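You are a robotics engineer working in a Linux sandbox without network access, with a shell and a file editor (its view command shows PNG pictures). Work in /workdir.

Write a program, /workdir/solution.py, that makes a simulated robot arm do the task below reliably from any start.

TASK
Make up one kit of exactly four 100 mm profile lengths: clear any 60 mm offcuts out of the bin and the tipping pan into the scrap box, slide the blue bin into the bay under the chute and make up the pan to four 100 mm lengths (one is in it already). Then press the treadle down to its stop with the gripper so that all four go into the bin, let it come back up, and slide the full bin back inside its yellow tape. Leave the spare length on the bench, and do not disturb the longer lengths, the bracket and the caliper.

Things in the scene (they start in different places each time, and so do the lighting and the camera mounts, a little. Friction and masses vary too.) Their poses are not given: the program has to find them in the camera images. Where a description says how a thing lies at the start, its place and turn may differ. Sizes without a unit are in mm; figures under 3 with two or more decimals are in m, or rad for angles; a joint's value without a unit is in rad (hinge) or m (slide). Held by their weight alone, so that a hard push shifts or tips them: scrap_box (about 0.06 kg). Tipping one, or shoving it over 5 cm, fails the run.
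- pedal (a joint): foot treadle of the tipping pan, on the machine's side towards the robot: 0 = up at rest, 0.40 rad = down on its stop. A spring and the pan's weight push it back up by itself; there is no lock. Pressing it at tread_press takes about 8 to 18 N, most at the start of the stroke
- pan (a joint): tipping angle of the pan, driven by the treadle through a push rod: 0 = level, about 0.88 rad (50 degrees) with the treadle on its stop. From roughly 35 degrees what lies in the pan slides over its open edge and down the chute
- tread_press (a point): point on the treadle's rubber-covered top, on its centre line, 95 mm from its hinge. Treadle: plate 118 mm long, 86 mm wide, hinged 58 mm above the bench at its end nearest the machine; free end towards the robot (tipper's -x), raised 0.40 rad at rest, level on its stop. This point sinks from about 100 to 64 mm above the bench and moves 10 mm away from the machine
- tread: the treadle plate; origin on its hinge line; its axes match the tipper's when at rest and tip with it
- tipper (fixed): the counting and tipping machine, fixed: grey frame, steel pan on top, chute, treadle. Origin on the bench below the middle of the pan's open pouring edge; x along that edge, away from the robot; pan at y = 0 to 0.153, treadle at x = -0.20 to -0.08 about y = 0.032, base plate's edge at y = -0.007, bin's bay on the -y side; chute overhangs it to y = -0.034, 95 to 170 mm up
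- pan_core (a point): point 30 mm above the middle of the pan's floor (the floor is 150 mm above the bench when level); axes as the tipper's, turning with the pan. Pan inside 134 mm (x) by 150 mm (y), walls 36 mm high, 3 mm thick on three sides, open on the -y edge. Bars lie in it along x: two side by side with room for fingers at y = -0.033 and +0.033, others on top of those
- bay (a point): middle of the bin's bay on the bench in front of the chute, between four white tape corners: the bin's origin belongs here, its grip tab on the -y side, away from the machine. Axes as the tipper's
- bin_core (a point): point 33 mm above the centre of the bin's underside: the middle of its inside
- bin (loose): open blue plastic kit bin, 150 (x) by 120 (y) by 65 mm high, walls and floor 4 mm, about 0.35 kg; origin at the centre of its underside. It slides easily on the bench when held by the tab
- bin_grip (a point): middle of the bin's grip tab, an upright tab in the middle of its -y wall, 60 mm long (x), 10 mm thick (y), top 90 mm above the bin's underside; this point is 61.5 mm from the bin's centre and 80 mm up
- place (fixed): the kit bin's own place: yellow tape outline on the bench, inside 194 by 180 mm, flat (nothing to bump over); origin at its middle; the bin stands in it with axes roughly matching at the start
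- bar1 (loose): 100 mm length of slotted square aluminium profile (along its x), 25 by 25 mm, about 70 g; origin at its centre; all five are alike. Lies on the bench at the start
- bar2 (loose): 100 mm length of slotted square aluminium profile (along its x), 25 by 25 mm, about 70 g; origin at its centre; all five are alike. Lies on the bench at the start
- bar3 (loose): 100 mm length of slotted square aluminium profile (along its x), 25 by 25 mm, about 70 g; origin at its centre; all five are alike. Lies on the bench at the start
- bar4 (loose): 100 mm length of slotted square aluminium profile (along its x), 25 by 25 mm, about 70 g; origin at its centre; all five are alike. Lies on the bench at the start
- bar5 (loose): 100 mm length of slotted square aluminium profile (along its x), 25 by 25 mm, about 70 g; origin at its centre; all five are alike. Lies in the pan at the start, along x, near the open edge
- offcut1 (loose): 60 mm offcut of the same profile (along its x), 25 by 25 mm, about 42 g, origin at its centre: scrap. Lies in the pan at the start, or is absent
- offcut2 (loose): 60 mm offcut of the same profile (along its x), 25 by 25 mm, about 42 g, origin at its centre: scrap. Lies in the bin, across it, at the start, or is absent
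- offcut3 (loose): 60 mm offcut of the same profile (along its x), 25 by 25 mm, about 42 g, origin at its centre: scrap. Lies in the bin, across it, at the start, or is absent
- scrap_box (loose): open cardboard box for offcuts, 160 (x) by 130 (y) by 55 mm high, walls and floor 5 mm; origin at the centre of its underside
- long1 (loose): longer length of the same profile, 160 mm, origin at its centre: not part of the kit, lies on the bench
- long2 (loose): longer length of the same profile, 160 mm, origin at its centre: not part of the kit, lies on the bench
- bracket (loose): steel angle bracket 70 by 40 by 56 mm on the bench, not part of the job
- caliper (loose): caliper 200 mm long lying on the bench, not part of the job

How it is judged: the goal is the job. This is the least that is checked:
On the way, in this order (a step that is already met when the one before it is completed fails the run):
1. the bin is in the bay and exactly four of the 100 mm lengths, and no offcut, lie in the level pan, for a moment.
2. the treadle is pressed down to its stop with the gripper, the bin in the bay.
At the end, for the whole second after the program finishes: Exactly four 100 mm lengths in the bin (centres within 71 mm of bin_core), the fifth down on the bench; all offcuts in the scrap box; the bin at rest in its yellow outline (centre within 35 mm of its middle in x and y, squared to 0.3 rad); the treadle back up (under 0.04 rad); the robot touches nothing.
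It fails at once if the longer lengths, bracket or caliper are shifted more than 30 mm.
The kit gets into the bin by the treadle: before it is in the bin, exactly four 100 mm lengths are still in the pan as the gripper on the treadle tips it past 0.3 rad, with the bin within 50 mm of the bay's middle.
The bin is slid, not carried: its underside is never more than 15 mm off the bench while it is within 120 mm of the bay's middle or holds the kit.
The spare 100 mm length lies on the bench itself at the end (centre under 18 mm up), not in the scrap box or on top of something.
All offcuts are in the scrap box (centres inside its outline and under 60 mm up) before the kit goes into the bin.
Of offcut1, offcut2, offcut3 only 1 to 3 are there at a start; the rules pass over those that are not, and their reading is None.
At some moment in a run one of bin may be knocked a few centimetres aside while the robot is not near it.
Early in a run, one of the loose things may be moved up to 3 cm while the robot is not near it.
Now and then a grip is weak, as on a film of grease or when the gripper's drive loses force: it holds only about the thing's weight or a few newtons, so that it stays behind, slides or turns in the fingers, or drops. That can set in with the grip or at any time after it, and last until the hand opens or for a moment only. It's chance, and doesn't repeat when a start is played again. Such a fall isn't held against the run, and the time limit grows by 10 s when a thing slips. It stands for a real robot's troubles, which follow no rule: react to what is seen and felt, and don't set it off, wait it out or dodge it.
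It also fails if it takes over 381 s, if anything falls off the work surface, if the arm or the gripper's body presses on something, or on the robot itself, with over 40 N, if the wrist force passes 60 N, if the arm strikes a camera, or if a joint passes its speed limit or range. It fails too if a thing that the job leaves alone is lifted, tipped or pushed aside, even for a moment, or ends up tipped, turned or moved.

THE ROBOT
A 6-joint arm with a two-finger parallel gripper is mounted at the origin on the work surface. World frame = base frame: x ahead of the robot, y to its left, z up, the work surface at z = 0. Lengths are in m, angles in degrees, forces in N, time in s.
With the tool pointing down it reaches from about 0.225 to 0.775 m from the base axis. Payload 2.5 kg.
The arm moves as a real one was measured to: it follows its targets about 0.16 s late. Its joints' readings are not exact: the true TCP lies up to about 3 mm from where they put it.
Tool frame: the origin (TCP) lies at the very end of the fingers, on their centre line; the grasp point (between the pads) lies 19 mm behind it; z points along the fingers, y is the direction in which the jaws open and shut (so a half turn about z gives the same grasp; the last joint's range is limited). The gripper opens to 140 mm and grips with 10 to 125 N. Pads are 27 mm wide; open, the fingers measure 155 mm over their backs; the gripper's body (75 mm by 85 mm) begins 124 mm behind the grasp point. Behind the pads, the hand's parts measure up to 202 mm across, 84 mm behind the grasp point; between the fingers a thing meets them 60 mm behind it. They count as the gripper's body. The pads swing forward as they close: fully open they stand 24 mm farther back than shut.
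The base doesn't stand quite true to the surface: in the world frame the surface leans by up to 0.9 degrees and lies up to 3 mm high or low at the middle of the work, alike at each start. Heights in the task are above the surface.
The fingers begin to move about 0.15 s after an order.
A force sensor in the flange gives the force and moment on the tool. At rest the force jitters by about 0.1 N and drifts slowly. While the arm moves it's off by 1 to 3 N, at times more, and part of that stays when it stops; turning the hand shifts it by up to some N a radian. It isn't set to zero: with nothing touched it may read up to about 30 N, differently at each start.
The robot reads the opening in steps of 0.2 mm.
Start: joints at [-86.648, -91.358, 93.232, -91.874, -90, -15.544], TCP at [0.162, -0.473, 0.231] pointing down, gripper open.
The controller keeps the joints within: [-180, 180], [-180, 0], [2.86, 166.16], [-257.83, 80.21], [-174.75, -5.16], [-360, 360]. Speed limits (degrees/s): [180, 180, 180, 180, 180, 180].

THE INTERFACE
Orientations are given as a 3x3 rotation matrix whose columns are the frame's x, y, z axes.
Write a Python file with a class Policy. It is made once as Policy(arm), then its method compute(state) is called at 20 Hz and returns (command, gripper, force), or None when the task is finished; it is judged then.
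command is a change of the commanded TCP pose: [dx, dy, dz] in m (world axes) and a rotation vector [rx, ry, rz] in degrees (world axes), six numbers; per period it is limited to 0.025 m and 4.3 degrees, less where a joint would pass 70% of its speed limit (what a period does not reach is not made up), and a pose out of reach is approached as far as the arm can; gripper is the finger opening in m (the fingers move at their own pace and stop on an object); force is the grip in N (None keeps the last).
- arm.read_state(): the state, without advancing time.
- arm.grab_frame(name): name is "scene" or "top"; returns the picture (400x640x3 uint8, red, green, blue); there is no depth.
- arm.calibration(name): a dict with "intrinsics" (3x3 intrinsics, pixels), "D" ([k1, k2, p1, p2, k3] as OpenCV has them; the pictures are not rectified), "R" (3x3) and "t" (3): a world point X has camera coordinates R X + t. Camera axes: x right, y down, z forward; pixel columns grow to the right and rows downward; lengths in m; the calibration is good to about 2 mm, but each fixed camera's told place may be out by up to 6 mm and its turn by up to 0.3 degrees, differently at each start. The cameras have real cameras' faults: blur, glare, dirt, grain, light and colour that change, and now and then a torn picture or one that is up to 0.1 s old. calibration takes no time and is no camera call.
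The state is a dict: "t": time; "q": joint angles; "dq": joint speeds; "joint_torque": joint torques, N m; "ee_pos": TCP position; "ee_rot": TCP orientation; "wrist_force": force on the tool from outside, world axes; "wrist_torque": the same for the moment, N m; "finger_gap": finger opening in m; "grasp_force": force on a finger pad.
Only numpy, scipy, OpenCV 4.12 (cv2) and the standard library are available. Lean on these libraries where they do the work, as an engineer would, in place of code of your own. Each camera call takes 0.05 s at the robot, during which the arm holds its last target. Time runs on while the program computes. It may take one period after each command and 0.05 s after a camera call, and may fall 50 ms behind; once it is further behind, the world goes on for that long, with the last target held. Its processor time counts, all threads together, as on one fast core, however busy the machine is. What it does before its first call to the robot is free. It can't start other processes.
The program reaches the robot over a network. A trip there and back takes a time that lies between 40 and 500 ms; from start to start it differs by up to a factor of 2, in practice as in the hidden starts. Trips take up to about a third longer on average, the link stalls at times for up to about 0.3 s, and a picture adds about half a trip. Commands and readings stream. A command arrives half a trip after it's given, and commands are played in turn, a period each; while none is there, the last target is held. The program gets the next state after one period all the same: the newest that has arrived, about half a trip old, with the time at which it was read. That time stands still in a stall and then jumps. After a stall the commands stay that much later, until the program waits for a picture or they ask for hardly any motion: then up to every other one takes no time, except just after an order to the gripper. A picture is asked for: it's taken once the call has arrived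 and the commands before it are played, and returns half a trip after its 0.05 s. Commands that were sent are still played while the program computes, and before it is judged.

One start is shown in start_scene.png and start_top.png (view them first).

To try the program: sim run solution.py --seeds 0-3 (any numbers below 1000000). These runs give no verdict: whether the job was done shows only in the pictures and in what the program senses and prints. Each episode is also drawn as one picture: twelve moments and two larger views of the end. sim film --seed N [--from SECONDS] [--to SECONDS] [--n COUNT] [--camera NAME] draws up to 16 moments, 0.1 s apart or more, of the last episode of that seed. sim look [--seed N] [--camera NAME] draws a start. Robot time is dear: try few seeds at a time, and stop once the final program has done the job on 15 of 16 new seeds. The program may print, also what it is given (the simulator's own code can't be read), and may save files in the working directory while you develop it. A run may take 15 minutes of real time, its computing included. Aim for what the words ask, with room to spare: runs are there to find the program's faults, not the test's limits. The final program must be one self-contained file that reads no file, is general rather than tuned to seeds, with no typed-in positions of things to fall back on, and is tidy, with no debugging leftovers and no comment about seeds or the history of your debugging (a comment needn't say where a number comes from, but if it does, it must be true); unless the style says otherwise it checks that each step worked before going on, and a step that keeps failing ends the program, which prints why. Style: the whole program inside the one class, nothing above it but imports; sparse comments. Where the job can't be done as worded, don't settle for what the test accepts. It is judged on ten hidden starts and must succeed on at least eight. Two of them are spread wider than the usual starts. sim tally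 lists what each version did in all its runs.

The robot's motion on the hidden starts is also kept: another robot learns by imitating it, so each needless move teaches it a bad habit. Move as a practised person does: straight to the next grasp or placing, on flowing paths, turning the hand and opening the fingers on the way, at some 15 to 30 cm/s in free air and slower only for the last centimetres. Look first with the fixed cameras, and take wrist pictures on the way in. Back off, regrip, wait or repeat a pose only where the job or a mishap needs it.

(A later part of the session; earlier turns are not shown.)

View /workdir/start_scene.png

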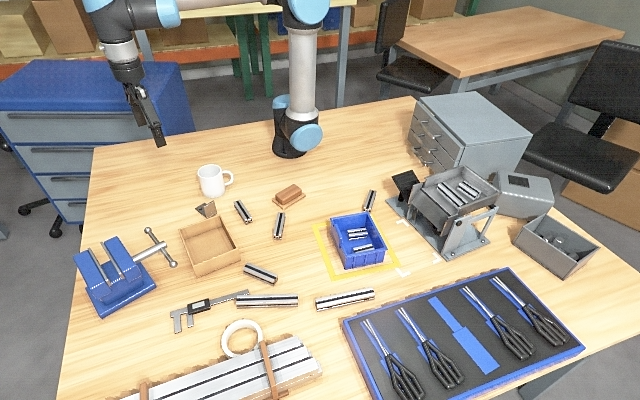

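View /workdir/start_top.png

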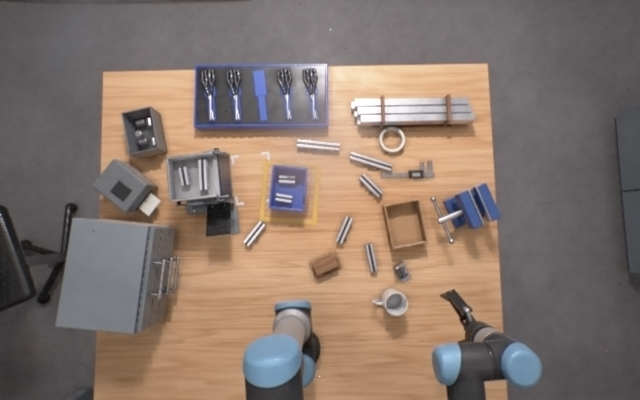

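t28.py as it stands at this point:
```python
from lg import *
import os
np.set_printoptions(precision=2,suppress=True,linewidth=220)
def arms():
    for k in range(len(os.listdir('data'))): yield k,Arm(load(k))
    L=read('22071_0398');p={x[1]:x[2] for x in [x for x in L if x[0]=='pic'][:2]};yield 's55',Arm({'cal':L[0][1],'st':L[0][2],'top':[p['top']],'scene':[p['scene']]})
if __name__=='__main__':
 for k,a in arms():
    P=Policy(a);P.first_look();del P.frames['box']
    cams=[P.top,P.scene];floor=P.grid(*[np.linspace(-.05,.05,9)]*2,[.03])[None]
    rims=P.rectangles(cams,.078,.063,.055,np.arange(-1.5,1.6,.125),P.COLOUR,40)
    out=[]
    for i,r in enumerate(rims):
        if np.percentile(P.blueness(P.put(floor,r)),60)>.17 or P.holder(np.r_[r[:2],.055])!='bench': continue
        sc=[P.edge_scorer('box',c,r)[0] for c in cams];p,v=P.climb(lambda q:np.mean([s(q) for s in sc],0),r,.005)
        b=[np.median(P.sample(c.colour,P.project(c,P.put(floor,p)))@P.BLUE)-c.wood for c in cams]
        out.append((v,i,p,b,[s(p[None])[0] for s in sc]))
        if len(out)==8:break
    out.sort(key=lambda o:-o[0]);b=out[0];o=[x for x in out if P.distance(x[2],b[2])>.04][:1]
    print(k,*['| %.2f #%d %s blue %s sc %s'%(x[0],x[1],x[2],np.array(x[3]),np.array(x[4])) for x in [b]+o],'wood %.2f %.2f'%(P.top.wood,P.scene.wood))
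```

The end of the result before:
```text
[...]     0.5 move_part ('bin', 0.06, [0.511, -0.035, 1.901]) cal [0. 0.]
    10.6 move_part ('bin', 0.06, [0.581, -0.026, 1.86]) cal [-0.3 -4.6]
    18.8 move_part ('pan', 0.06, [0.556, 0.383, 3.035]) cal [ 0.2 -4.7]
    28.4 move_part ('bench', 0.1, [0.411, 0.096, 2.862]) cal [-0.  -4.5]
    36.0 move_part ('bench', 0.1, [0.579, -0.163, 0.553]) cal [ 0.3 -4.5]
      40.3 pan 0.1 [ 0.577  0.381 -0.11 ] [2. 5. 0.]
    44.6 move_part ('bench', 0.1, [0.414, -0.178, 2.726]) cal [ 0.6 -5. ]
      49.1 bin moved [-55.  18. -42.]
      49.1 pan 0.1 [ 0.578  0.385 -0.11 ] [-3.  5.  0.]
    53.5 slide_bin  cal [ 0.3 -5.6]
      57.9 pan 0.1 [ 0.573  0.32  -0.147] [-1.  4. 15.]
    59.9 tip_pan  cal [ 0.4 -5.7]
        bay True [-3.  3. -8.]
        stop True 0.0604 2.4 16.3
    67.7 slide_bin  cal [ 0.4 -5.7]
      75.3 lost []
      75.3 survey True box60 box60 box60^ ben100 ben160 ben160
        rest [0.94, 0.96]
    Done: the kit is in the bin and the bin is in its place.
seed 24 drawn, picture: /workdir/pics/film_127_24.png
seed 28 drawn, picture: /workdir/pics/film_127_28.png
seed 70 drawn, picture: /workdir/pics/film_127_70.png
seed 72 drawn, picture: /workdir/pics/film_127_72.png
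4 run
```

```bash
cd /workdir && export OPENBLAS_NUM_THREADS=1 && python3 lg.py tr 23475_1172 61 65.1 2; python3 lg.py tr 23474_4313 13 16.1 1; python3 lg.py ov 23475_1172 51 64; cat lg.py
```

View /workdir/pics/film_127_70.png

View /workdir/pics/film_127_72.png

```text
61.08 [614.4 168.7 179.9] [517.3 247.7 231.5] [10.2  8.7  4.3] [-0.08  0.31 -0.21] [-3.05  0.    0.  ] [0. 0.] 36 35.9 0.0
61.15 [623.  161.8 157. ] [533.1 235.  231.7] [11.5  7.5  4.9] [-0.11  0.3  -0.2 ] [-3.05  0.    0.  ] [0. 0.] 36 35.9 0.0
61.27 [629.  157.  140.3] [559.6 213.6 230.3] [13.   6.5  5. ] [-0.16  0.22 -0.2 ] [-3.06  0.    0.  ] [0. 0.] 36 35.9 0.0
61.37 [632.4 154.2 129.9] [576.5 199.9 226.8] [12.8  8.3  7.4] [-0.18  0.17 -0.18] [-3.06  0.    0.  ] [ 0. -0.] 36 35.9 0.0
61.48 [633.8 153.1 125.2] [592.1 187.3 217. ] [13.3  7.2  6.8] [-0.13  0.23 -0.19] [-3.06  0.    0.  ] [0. 0.] 36 35.9 0.0
61.56 [634.9 152.2 120.9] [602.3 179.1 203.3] [12.1  8.   5.4] [-0.12  0.26 -0.21] [-3.06  0.    0.  ] [0. 0.] 36 35.9 0.0
61.67 [636.  151.3 116.6] [614.5 169.2 178.4] [13.5  8.6  5.5] [-0.14  0.25 -0.21] [-3.06  0.    0.  ] [ 0. -0.] 36 35.9 0.0
61.77 [637.1 150.5 112.4] [621.9 162.9 159.4] [12.5  8.1  4.4] [-0.15  0.23 -0.21] [-3.06  0.    0.  ] [-0. -0.] 36 35.9 0.0
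61.88 [637.4 150.2 111. ] [628.5 157.4 140.9] [12.6  7.6  4.5] [-0.16  0.23 -0.21] [-3.06 -0.   -0.  ] [-0. -0.] 36 35.9 0.0
62.55 [637.7 149.7 107.2] [637.3 150.2 111.2] [11.9  7.6  5.3] [-0.11  0.29 -0.2 ] [-3.06  0.    0.  ] [-0. -0.] 36 35.9 0.0
62.65 [638.5 148.5  96.6] [637.4 150.2 111.1] [11.6  7.8  5.7] [-0.11  0.27 -0.2 ] [-3.06  0.    0.  ] [-0. -0.] 36 35.9 0.0
62.73 [638.7 148.1  87.9] [637.4 150.2 111. ] [12.   7.7  5.6] [-0.11  0.28 -0.2 ] [-3.06  0.    0.  ] [-0. -0.] 36 35.9 0.0
62.84 [638.7 148.1  83.4] [637.4 150.2 110.9] [11.9  7.6  5.8] [-0.11  0.29 -0.19] [-3.06  0.    0.  ] [0. 0.] 36 35.9 0.0
62.93 [638.7 148.1  78.9] [637.7 150.  109.4] [12.   7.5  6.3] [-0.08  0.31 -0.21] [-3.06  0.    0.  ] [0. 0.] 16 35.9 0.0
63.05 [638.7 148.1  74.4] [638.3 149.1 102. ] [11.6  7.6  5.8] [-0.11  0.27 -0.19] [-3.06  0.    0.  ] [0. 0.] 16 35.9 0.0
63.14 [638.7 148.1  71.1] [638.4 148.5  94.1] [11.8  7.2  5.5] [-0.11  0.3  -0.21] [-3.06  0.    0.  ] [-0. -0.] 16 35.9 0.0
63.25 [638.7 148.1  71. ] [638.6 148.2  87.5] [11.4  7.7  5.5] [-0.12  0.28 -0.2 ] [-3.06 -0.   -0.  ] [-0. -0.] 0 35.9 0.0
64.26 [634.8 147.7  71. ] [639.  148.   71.4] [12.3  7.5  9.5] [-0.3   0.18 -0.26] [-3.06  0.    0.  ] [ 0. -0.] 0 8.4 29.8
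64.34 [624.1 146.6  71. ] [639.  148.   71.4] [12.5  7.5  9.6] [-0.3   0.19 -0.24] [-3.06  0.    0.  ] [ 0. -0.] 0 8.4 29.8
64.45 [608.3 145.   71. ] [639.  148.   71.4] [12.4  7.5  9.7] [-0.31  0.18 -0.26] [-3.06  0.    0.  ] [ 0. -0.] 0 8.4 29.8
64.56 [592.4 143.4  71. ] [638.9 148.   71.4] [15.2  8.   7.7] [-0.19 -0.66 -0.26] [-3.06  0.    0.  ] [ 0. -0.] 0 8.4 29.6
64.65 [576.5 141.8  71. ] [637.2 147.8  71.4] [16.   8.8  7.5] [-0.12 -0.72 -0.33] [-3.06  0.    0.  ] [0. 0.] 0 8.4 29.6
64.73 [560.6 140.1  71. ] [632.4 147.3  71.4] [16.7  8.3  7.4] [-0.1  -0.79 -0.3 ] [-3.06  0.    0.  ] [0. 0.] 0 8.4 29.6
64.83 [547.2 138.8  71. ] [623.2 145.   71.9] [33.1 -4.4  7.4] [-4.38 -6.44 -1.52] [-3.06  0.    0.  ] [ 0.01 -0.  ] 0 8.4 44.4
13.00 [ 479.7 -283.   134.4] [ 424.8 -355.5  120.6] [6.3 2.6 2. ] [ 0.01  0.04 -0.17] [-0.77  0.    0.  ] [ 0. -0.] 71 71.1 0.0
13.04 [ 485.7 -275.1  134.8] [ 429.8 -349.   122.3] [5.5 3.6 1. ] [ 0.01  0.03 -0.17] [-0.73  0.    0.  ] [ 0. -0.] 71 71.1 0.0
13.10 [ 491.7 -267.3  135. ] [ 436.7 -339.9  124.6] [4.8 2.5 1.9] [ 0.02  0.04 -0.16] [-0.68  0.    0.  ] [ 0. -0.] 71 71.1 0.0
13.15 [ 497.7 -259.4  135. ] [ 442.6 -332.2  126.5] [ 4.3  2.3 -0.1] [-0.01  0.04 -0.16] [-0.64  0.    0.  ] [ 0. -0.] 71 71.1 0.0
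13.20 [ 503.7 -251.6  135. ] [ 448.6 -324.4  128.2] [4.1 2.7 1. ] [ 0.02  0.06 -0.15] [-0.59  0.    0.  ] [ 0. -0.] 71 71.1 0.0
13.25 [ 509.7 -243.7  135. ] [ 454.5 -316.6  129.8] [ 5.3  2.2 -0.1] [-0.    0.04 -0.16] [-0.55  0.    0.  ] [ 0. -0.] 71 71.1 0.0
13.29 [ 515.7 -235.9  135. ] [ 459.5 -310.1  131. ] [4.5 2.9 0.6] [ 0.01  0.04 -0.17] [-0.5  0.   0. ] [ 0. -0.] 71 71.1 0.0
13.33 [ 521.7 -228.   135. ] [ 464.5 -303.6  132. ] [2.8 1.6 0.1] [ 0.    0.05 -0.15] [-0.46  0.    0.  ] [ 0. -0.] 71 71.1 0.0
13.40 [ 527.7 -220.2  135. ] [ 472.4 -293.1  133.2] [ 5.3  2.1 -0.8] [-0.    0.05 -0.17] [-0.41  0.    0.  ] [ 0. -0.] 71 71.1 0.0
13.45 [ 533.7 -212.3  134.9] [ 478.4 -285.3  133.9] [4.6 2.9 0.4] [ 0.01  0.02 -0.15] [-0.37  0.    0.  ] [ 0. -0.] 71 71.1 0.0
13.50 [ 539.3 -204.9  134.5] [ 484.4 -277.4  134.4] [5.1 3.9 0.7] [ 0.04  0.01 -0.16] [-0.33  0.    0.  ] [ 0. -0.] 71 71.1 0.0
13.55 [ 544.2 -198.4  133.7] [ 490.1 -269.9  134.7] [ 5.2  3.6 -1.4] [-0.03  0.03 -0.16] [-0.29  0.    0.  ] [ 0. -0.] 71 71.1 0.0
13.57 [ 548.4 -193.   132.6] [ 493.  -266.1  134.8] [ 3.4  2.9 -0.7] [ 0.    0.06 -0.17] [-0.26  0.    0.  ] [ 0. -0.] 71 71.1 0.0
13.62 [ 551.7 -188.7  131.3] [ 497.7 -259.9  134.9] [4.7 2.5 1.1] [-0.01  0.06 -0.14] [-0.23  0.    0.  ] [ 0. -0.] 71 71.1 0.0
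13.70 [ 554.2 -185.4  129.7] [ 507.5 -247.1  135. ] [6.6 1.5 0.2] [-0.02  0.06 -0.14] [-0.21  0.    0.  ] [ 0. -0.] 71 71.1 0.0
13.74 [ 555.9 -183.1  128.1] [ 512.4 -240.7  134.9] [4.8 2.4 0.2] [ 0.01  0.06 -0.16] [-0.2  0.   0. ] [-0.  0.] 71 71.1 0.0
13.79 [ 556.9 -181.9  126.8] [ 518.4 -232.9  135. ] [4.9 2.5 0.3] [ 0.    0.06 -0.15] [-0.19  0.    0.  ] [-0.  0.] 71 71.1 0.0
13.84 [ 557.6 -180.9  125.4] [ 524.3 -225.1  135. ] [4.8 3.5 0.3] [ 0.    0.06 -0.15] [-0.19  0.    0.  ] [ 0. -0.] 71 71.1 0.0
13.89 [ 558.3 -180.   123.8] [ 530.2 -217.4  134.8] [3.9 5.6 1.2] [ 0.01  0.02 -0.15] [-0.18  0.    0.  ] [ 0. -0.] 71 71.1 0.0
13.95 [ 558.9 -179.3  122. ] [ 536.6 -209.   134.3] [ 3.8  4.6 -0.2] [ 0.03  0.01 -0.14] [-0.18  0.    0.  ] [ 0. -0.] 71 71.1 0.0
13.99 [ 559.4 -178.5  120.2] [ 540.7 -203.5  133.8] [ 3.9  3.  -0.3] [ 0.06  0.02 -0.13] [-0.17  0.    0.  ] [ 0. -0.] 71 71.1 0.0
14.03 [ 560.  -177.8  118.4] [ 544.4 -198.7  133. ] [4.1 4.2 0. ] [ 0.09 -0.01 -0.11] [-0.17  0.    0.  ] [ 0. -0.] 71 71.1 0.0
14.10 [ 560.6 -177.   116.6] [ 549.2 -192.2  131.5] [4.5 3.2 1.7] [ 0.06  0.01 -0.11] [-0.17  0.    0.  ] [ 0. -0.] 71 71.1 0.0
14.15 [ 561.1 -176.3  114.9] [ 552.  -188.4  130.2] [4.8 3.2 1.7] [ 0.06  0.01 -0.12] [-0.16  0.    0.  ] [ 0. -0.] 71 71.1 0.0
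14.18 [ 561.4 -176.   114.2] [ 553.5 -186.5  129.2] [5.6 3.6 1.3] [ 0.08  0.02 -0.11] [-0.16  0.    0.  ] [0. 0.] 71 71.1 0.0
14.23 [ 561.4 -175.9  114. ] [ 555.1 -184.2  127.8] [5.3 4.1 2. ] [ 0.04  0.03 -0.14] [-0.16 -0.   -0.  ] [0. 0.] 71 71.1 0.0
14.28 [ 561.4 -175.9  113.7] [ 556.4 -182.5  126.4] [5.  4.  1.6] [ 0.    0.04 -0.14] [-0.16  0.    0.  ] [0. 0.] 74 71.1 0.0
14.79 [ 561.4 -175.9  112.9] [ 561.3 -176.   114.2] [4.2 2.9 0.8] [-0.02  0.05 -0.1 ] [-0.16  0.02  0.  ] [-0.  0.] 74 71.1 0.0
14.84 [ 561.4 -175.9  111.5] [ 561.4 -176.   114.1] [4.2 2.9 1.3] [-0.    0.06 -0.12] [-0.16  0.04  0.  ] [-0.  0.] 74 71.1 0.0
14.88 [ 561.4 -175.9  109.6] [ 561.4 -176.   114.1] [4.4 2.9 1.2] [-0.02  0.06 -0.1 ] [-0.16  0.06  0.  ] [-0.  0.] 74 71.1 0.0
14.93 [ 561.4 -175.9  107.3] [ 561.4 -175.9  114. ] [4.4 2.9 1.3] [-0.01  0.08 -0.1 ] [-0.16  0.1   0.  ] [-0.  0.] 74 71.1 0.0
14.99 [ 561.3 -176.   104.1] [ 561.4 -175.9  114. ] [4.3 2.9 1.3] [-0.01  0.06 -0.13] [-0.16  0.14  0.  ] [-0.  0.] 74 71.1 0.0
15.03 [ 561.3 -176.    99.7] [ 561.4 -176.   114. ] [4.4 2.8 1.1] [ 0.    0.06 -0.1 ] [-0.16  0.18  0.  ] [0. 0.] 74 71.1 0.0
15.08 [ 561.3 -176.    94.4] [ 561.4 -175.9  113.9] [4.4 3.4 1.3] [ 0.04  0.05 -0.12] [-0.16  0.21  0.  ] [0. 0.] 74 71.1 0.0
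15.13 [ 561.3 -176.    88.6] [ 561.4 -175.8  113.7] [4.9 3.5 1.4] [ 0.04  0.06 -0.1 ] [-0.16  0.22  0.  ] [0.   0.01] 74 71.8 0.0
15.19 [ 561.3 -175.9   81.3] [ 561.5 -175.7  113. ] [5.  3.8 1.6] [-0.01  0.08 -0.12] [-0.16  0.22  0.  ] [0.   0.02] 74 74.0 0.0
15.22 [ 561.5 -175.    72.2] [ 561.5 -175.7  112.4] [5.  4.2 1.4] [ 0.01  0.07 -0.12] [-0.16  0.22  0.  ] [0.   0.02] 74 74.0 0.0
15.25 [ 561.7 -173.4   61.5] [ 561.5 -175.7  111.9] [4.9 3.4 1.5] [ 0.01  0.04 -0.11] [-0.16  0.22  0.  ] [0.   0.03] 74 74.0 0.0
15.32 [ 562.1 -171.1   49.3] [ 561.4 -175.5  109.5] [4.4 3.6 2.3] [-0.04  0.1  -0.14] [-0.16  0.22  0.  ] [0.01 0.06] 74 74.0 0.0
15.39 [ 562.4 -168.7   38.1] [ 561.3 -175.5  106. ] [4.3 2.9 2.2] [-0.19  0.11 -0.12] [-0.16  0.22  0.  ] [0.02 0.11] 74 74.0 0.0
15.44 [ 562.7 -166.8   29. ] [ 561.3 -175.8  102.5] [3.8 3.4 1.5] [-0.33  0.11 -0.11] [-0.16  0.21  0.  ] [0.02 0.14] 74 74.0 0.0
15.48 [ 562.9 -165.4   22.1] [ 561.2 -176.    99. ] [5.2 2.3 1.9] [-0.42  0.13 -0.1 ] [-0.16  0.19  0.  ] [0.02 0.16] 74 74.0 0.0
15.53 [ 563.1 -164.6   17.3] [ 561.2 -176.2   94.9] [4.6 1.7 2.2] [-0.48  0.13 -0.11] [-0.16  0.16  0.  ] [0.03 0.18] 66 74.0 0.0
15.59 [ 563.1 -164.2   14.3] [ 561.4 -176.3   87. ] [4.2 2.2 1.7] [-0.48  0.16 -0.1 ] [-0.16  0.13  0.  ] [0.03 0.2 ] 66 74.0 0.0
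15.62 [ 563.1 -164.1   13.1] [ 561.5 -176.    82.1] [3.6 1.8 2.3] [-0.47  0.16 -0.11] [-0.16  0.1   0.  ] [0.03 0.2 ] 66 74.0 0.0
15.69 [ 563.1 -164.1   12.5] [ 561.9 -174.7   70.5] [4.5 2.  3. ] [-0.47  0.15 -0.09] [-0.16  0.08  0.  ] [0.03 0.21] 66 74.0 0.0
15.74 [ 563.1 -164.1   12.2] [ 562.2 -173.1   60.3] [5.  2.8 1.9] [-0.49  0.14 -0.11] [-0.16  0.07  0.  ] [0.03 0.21] 66 74.0 0.0
15.79 [ 563.1 -164.1   11.8] [ 562.4 -171.3   49.9] [4.6 1.9 1.7] [-0.51  0.15 -0.12] [-0.16  0.06  0.  ] [0.03 0.21] 66 74.0 0.0
15.80 [ 563.1 -164.1   11.5] [ 562.4 -171.    48.2] [4.2 2.1 1.3] [-0.51  0.15 -0.12] [-0.16  0.05  0.  ] [0.03 0.21] 66 74.0 0.0
15.84 [ 563.1 -164.1   11.2] [ 562.5 -169.4   40.3] [4.6 1.5 0.4] [-0.46  0.14 -0.1 ] [-0.16  0.04  0.  ] [0.03 0.21] 66 74.0 0.0
15.94 [ 563.1 -164.1   10.9] [ 562.8 -166.6   26. ] [5.3 1.5 1. ] [-0.46  0.16 -0.11] [-0.16  0.03  0.  ] [0.03 0.18] 66 74.0 0.0
53.975
64.2083
from t1 import *
import glob
from types import SimpleNamespace as NS
def read(f):
    if not f.startswith('/'): f=glob.glob('/workdir/log/run_*%s.pkl'%f)[0]
    L=[];h=open(f,'rb')
    while 1:
        try: x=pickle.load(h)
        except Exception: return L
        if x[0]=='pic' and isinstance(x[2],str): x=(x[0],x[1],cv2.imread(x[2]),x[3])
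        L.append(x)
def at(L,t):
    """policy with the beliefs and pictures of the first belief record at or after t"""
    pics={}
    for x in L:
        if x[0]=='pic': pics[x[1]]=x[2]
        if x[0]=='belief' and x[3]['t']>=t: break
    P=Policy(Arm({'cal':L[0][1],'st':x[3],'top':[pics['top']],'scene':[pics['scene']]}))
    P.frames=dict(x[4]);P.parts=[NS(**{'leans':False,**p}) for p in x[5]];P.scene.R,P.scene.t=x[6]['scene']
    P.true_top=NS(K=P.top.K,D=P.top.D,R=x[6]['true'][0],t=x[6]['true'][1])
    P.photograph('top','scene');return P,pics
def show(f,ts,over=True):
    L=read(f);ims=[]
    for t in ts:
        P,pics=at(L,t);print(P.state['t'])
        if over: ims+=[draw(P,P.top,pics['top'],3)[300:960,380:1400],draw(P,P.scene,pics['scene'],3)[330:990,480:1500]]
        else: ims+=[cv2.resize(pics[n],None,fx=3,fy=3,interpolation=cv2.INTER_CUBIC)[a:a+660,b:b+1020] for n,a,b in(('top',300,380),('scene',330,480))]
    cv2.imwrite('pics/a.png',grid(ims,2))
def trace(f,t0,t1,k=1):
    for x in [x for x in read(f) if x[0]=='st' and t0<=x[1]['t']<=t1][::k]:
        s=x[1];print('%.2f'%s['t'],(x[2][:3]*1e3).round(1),(((s['ee_pos']-Policy.BENCH)@Policy.SLOPE)*1e3).round(1),s['wrist_force'].round(1),s['wrist_torque'].round(2),np.round(x[2][3:],2),np.round(s['ee_rot'][:,2][:2],2),round(x[3]*1e3),round(s['finger_gap']*1e3,1),round(s['grasp_force'],1))
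if __name__=='__main__':
    a=sys.argv
    if a[1]=='tr': trace(a[2],float(a[3]),float(a[4]),int(a[5]) if len(a)>5 else 1)
    else: show(a[2],[float(t) for t in a[3:]],a[1]=='ov')
```

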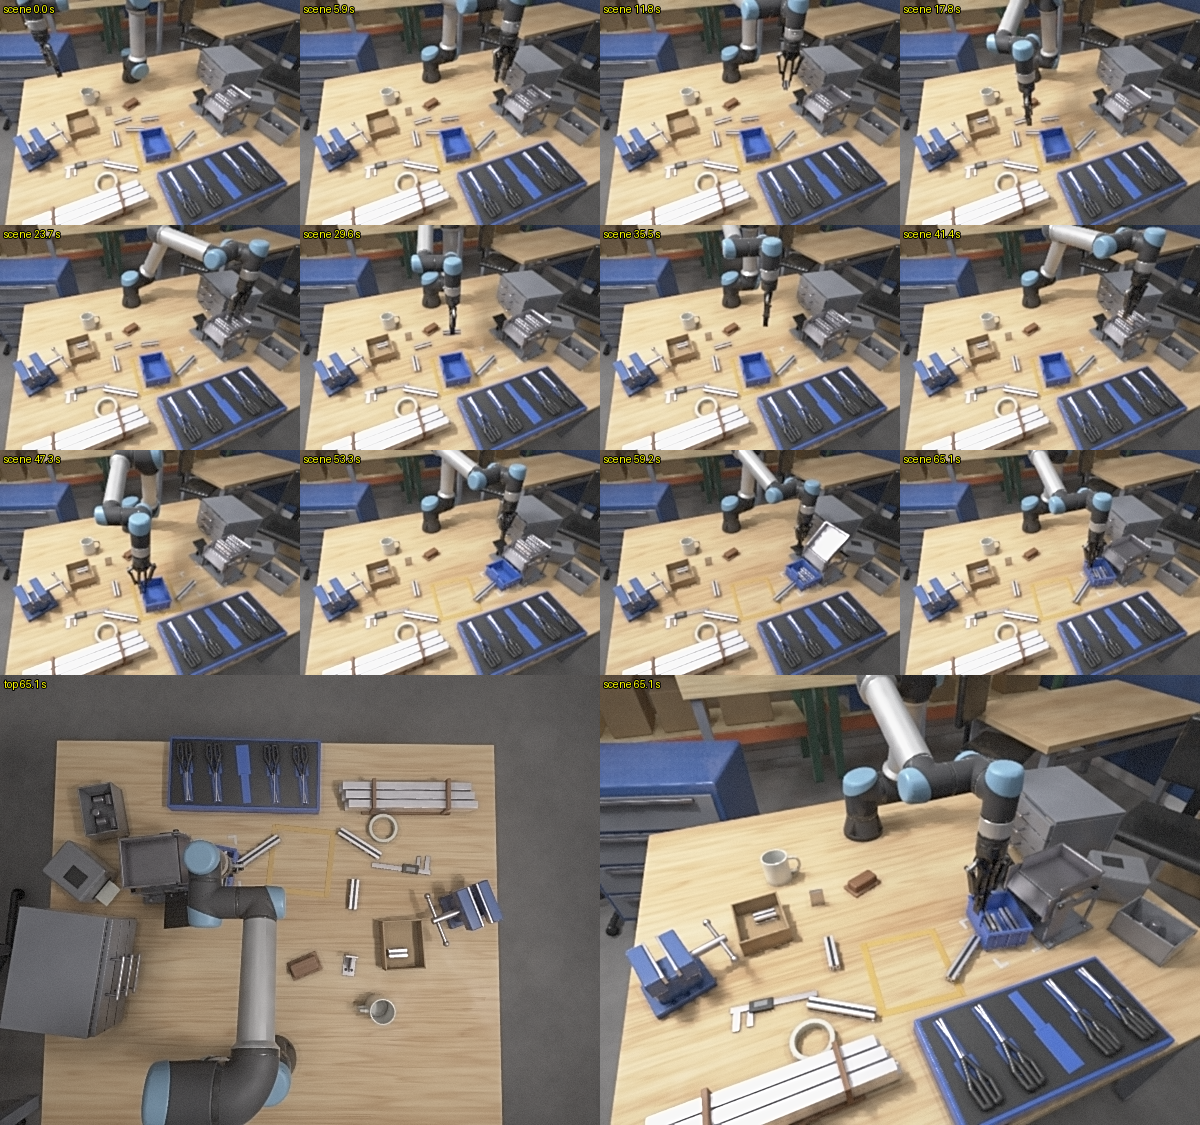

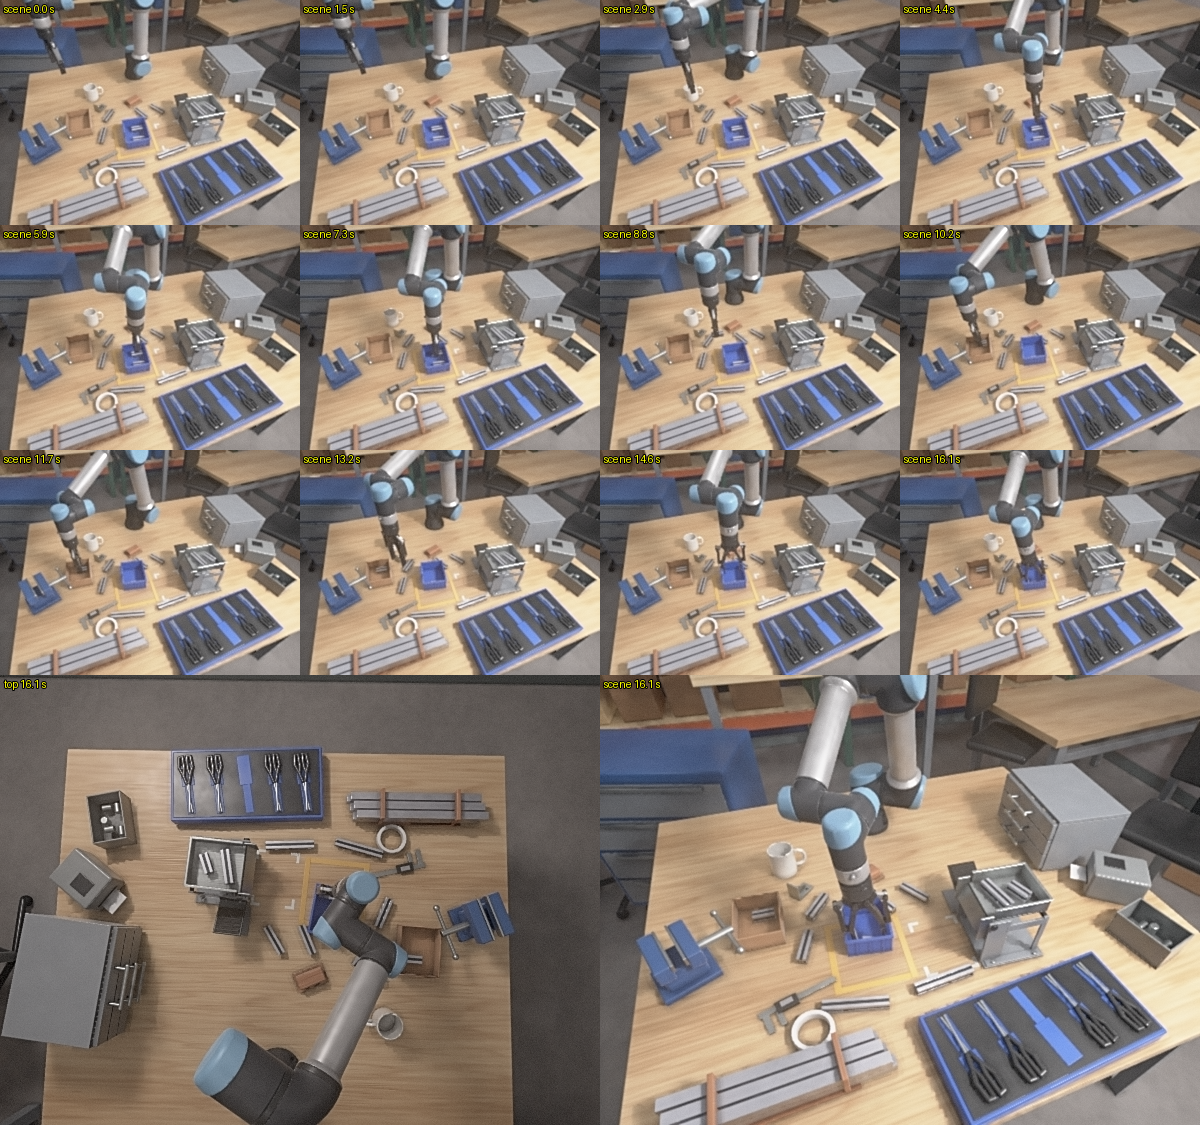

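```bash
cd /workdir && export OPENBLAS_NUM_THREADS=1 && cat > t33.py <<'EOF'
from t28 import *
np.set_printoptions(precision=3)
L=read('23475_1172')
for t in (46,53,61,64):
    P,pics=at(L,t);print(P.state['t'],P.frames['tipper'],P.relative(P.frames['tipper'],P.frames['bin']),[P.relative(P.frames['tipper'],p.pose) for p in P.longs()])
print(np.array([P.relative(P.frames['tipper'],q) for q in P.plan_slide(P.frames['place'],P.parts)])[:14])
ims=[cv2.resize(pics['top'][90:260,150:370],None,fx=4.5,fy=4.5,interpolation=cv2.INTER_CUBIC),cv2.resize(pics['scene'][150:320,330:550],None,fx=4.5,fy=4.5,interpolation=cv2.INTER_CUBIC)]
L=read('23474_4313')
for t in (11,14):
    P,pics=at(L,t);print(P.state['t'],P.frames['bin'],[(p.pose,P.relative(P.frames['bin'],p.pose),P.to_robot(p.pose[:2],.01)) for p in P.parts if p.where=='bin'])
P,pics=at(L,11)
ims+=[draw(P,P.top,pics['top'],9)[170*9:170*9+765,300*9:300*9+990],draw(P,P.scene,pics['scene'],9)[185*9:185*9+765,235*9:235*9+990]]
cv2.imwrite('pics/a.png',grid(ims,2))
EOF
python3 t33.py;  python3 lg.py tr 23475_1172 48.5 51.5 2
```

View /workdir/pics/a.png

```text
47.4833 [0.628 0.283 0.105] [-0.007 -0.374 -0.253] [array([ 0.034, -0.209,  1.912]), array([ 0.023, -0.57 ,  0.895])]
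53.975 [0.628 0.283 0.105] [-0.    -0.069 -0.02 ] [array([ 0.034, -0.209,  1.912]), array([ 0.023, -0.57 ,  0.895])]
62.4667 [0.628 0.283 0.105] [ 0.001 -0.072 -0.024] [array([ 0.034, -0.209,  1.912]), array([ 0.023, -0.57 ,  0.895])]
64.2083 [0.628 0.283 0.105] [ 0.001 -0.071 -0.004] [array([ 0.034, -0.209,  1.912]), array([ 0.023, -0.57 ,  0.895])]
[[ 0.001 -0.071 -0.004]
 [-0.066 -0.071 -0.004]
 [-0.089 -0.071 -0.004]
 [-0.095 -0.071 -0.004]
 [-0.095 -0.071 -0.004]
 [-0.095 -0.071 -0.004]
 [-0.095 -0.071 -0.004]
 [-0.096 -0.082 -0.012]
 [-0.096 -0.094 -0.021]
 [-0.097 -0.105 -0.029]
 [-0.097 -0.117 -0.037]
 [-0.098 -0.129 -0.046]
 [-0.098 -0.14  -0.054]
 [-0.099 -0.152 -0.063]]
11.125 [ 0.515 -0.164 -0.169] [(array([ 0.569, -0.161,  1.332]), array([0.053, 0.013, 1.501]), array([ 0.563, -0.164]))]
14.7333 [ 0.515 -0.166 -0.129] [(array([ 0.569, -0.161,  1.332]), array([0.053, 0.012, 1.461]), array([ 0.563, -0.164]))]
48.55 [562.8 -41.9  71. ] [ 592.3 -111.    71. ] [12.6  6.   3.4] [-0.45  0.19 -0.2 ] [-3.2  0.   0. ] [-0. -0.] 0 8.4 30.4
48.63 [556.5 -27.5  71. ] [ 587.4 -101.    71. ] [12.3  8.6  3.2] [-0.12  0.35 -0.19] [-3.18  0.    0.  ] [-0.  0.] 0 8.4 30.3
48.76 [550.4 -13.   71. ] [583.8 -93.7  71. ] [13.7  4.8  3.3] [-0.67  0.1  -0.21] [-3.17  0.    0.  ] [-0. -0.] 0 8.4 30.4
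48.85 [545.5   1.9  71. ] [580.2 -85.3  70.9] [13.   5.4  4.5] [-0.6   0.14 -0.21] [-3.16  0.    0.  ] [-0. -0.] 0 8.4 30.5
48.92 [543.5  17.5  71. ] [576.3 -75.8  70.9] [12.5  6.4  2.8] [-0.52  0.19 -0.2 ] [-3.14  0.    0.  ] [-0. -0.] 0 8.4 30.4
49.05 [544.2  33.1  71. ] [569.4 -58.3  70.9] [13.   6.5  3.3] [-0.43  0.21 -0.21] [-3.13  0.    0.  ] [-0. -0.] 0 8.4 30.4
49.12 [545.1  48.8  71. ] [565.  -47.4  70.9] [13.4  5.6  4. ] [-0.42  0.21 -0.21] [-3.11  0.    0.  ] [-0. -0.] 0 8.4 30.3
49.20 [545.5  64.5  71. ] [560.4 -36.6  70.9] [13.8  5.9  3.4] [-0.4   0.21 -0.2 ] [-3.1  0.   0. ] [-0. -0.] 0 8.4 30.3
49.36 [545.2  80.2  71. ] [551.1 -13.5  70.9] [13.   7.3  2.1] [-0.38  0.3  -0.2 ] [-3.09  0.    0.  ] [-0. -0.] 0 8.4 30.3
49.44 [544.8  95.8  71. ] [547.2  -1.1  70.9] [11.2  7.5  4. ] [-0.4   0.32 -0.18] [-3.07  0.    0.  ] [-0. -0.] 0 8.4 30.3
49.52 [544.3 111.5  71. ] [545.3  10.4  70.9] [11.8  7.1  3.5] [-0.45  0.36 -0.19] [-3.06  0.    0.  ] [-0. -0.] 0 8.4 30.4
49.66 [543.9 126.7  71. ] [544.7  32.3  70.9] [11.8  6.6  4.1] [-0.46  0.34 -0.19] [-3.04  0.    0.  ] [-0. -0.] 0 8.4 30.4
49.75 [545.2 135.5  71. ] [545.1  46.6  70.9] [11.6  7.   3.7] [-0.45  0.33 -0.2 ] [-3.04  0.    0.  ] [-0. -0.] 0 8.4 30.4
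49.85 [556.3 136.7  71. ] [545.4  62.3  70.9] [12.   7.2  3.6] [-0.45  0.3  -0.19] [-3.04  0.    0.  ] [-0. -0.] 0 8.4 30.4
49.95 [572.  138.4  71. ] [545.2  78.   70.8] [12.4  5.8  3.1] [-0.42  0.32 -0.2 ] [-3.04  0.    0.  ] [-0. -0.] 0 8.4 30.4
50.04 [587.9 140.1  71. ] [544.9  92.3  70.8] [12.   6.3  3.9] [-0.4   0.31 -0.2 ] [-3.04  0.    0.  ] [-0. -0.] 0 8.4 30.4
50.10 [603.9 141.8  71. ] [544.6 101.5  70.8] [12.4  6.4  2.5] [-0.37  0.31 -0.19] [-3.04  0.    0.  ] [-0. -0.] 0 8.4 30.3
50.25 [619.8 143.5  71. ] [544.2 123.2  70.8] [11.1  7.7  3. ] [-0.21  0.41 -0.19] [-3.04  0.    0.  ] [-0. -0.] 0 8.4 30.3
50.35 [632.9 145.   71. ] [547.4 131.3  70.8] [ 7.  -2.2  9. ] [-3.74  1.56  0.29] [-3.04  0.    0.  ] [-0. -0.] 0 8.4 31.5
50.44 [638.6 145.6  71. ] [556.1 133.5  71.3] [ 5.5 -7.  11.5] [-5.15  2.24  0.83] [-3.04  0.    0.  ] [-0. -0.] 0 8.4 41.7
50.53 [639.1 145.6  71. ] [568.4 135.6  71.4] [ 6.3 -6.8 10.6] [-4.72  1.95  0.92] [-3.04  0.    0.  ] [-0. -0.] 0 8.4 44.1
50.66 [639.1 145.6  71. ] [587.4 138.4  71.3] [ 7.7 -1.4  8.6] [-3.56  1.61  0.87] [-3.04  0.    0.  ] [-0. -0.] 30 8.4 42.8
50.74 [639.1 145.6  71. ] [600.4 140.1  71.2] [9.4 0.3 6.1] [-2.96  1.39  0.79] [-3.04  0.    0.  ] [-0. -0.] 30 8.4 41.1
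50.81 [639.1 145.6  71. ] [610.9 141.4  71.2] [9.7 0.3 6.3] [-2.58  1.22  0.77] [-3.04  0.    0.  ] [-0. -0.] 30 8.4 39.9
50.96 [639.1 145.6  74.8] [630.  144.5  70.8] [14.2  7.7  2.3] [ 0.09 -0.04 -0.23] [-3.04  0.    0.  ] [-0. -0.] 30 8.4 30.2
51.06 [639.1 145.6  85.7] [635.9 145.2  70.9] [11.5  7.2  7.4] [-0.23  0.7  -0.14] [-3.04  0.    0.  ] [-0. -0.] 30 8.4 30.6
51.14 [639.1 145.6 103.5] [637.8 145.4  70.9] [10.2  6.9  6.3] [-0.24  0.71 -0.12] [-3.04  0.    0.  ] [-0. -0.] 30 8.4 30.6
51.25 [636.6 147.7 128.1] [638.8 145.6  70.9] [12.   7.8  5.6] [-0.1   0.27 -0.19] [-3.04  0.    0.  ] [-0. -0.] 0 28.2 0.0
51.34 [629.2 153.8 154.4] [639.  145.6  71. ] [11.8  7.6  5.5] [-0.09  0.28 -0.19] [-3.04  0.    0.  ] [-0. -0.] 0 29.9 0.0
51.42 [619.  162.2 179. ] [639.  145.6  72.1] [11.6  7.7  5.1] [-0.1   0.27 -0.19] [-3.04  0.    0.  ] [-0. -0.] 0 29.9 0.0
```

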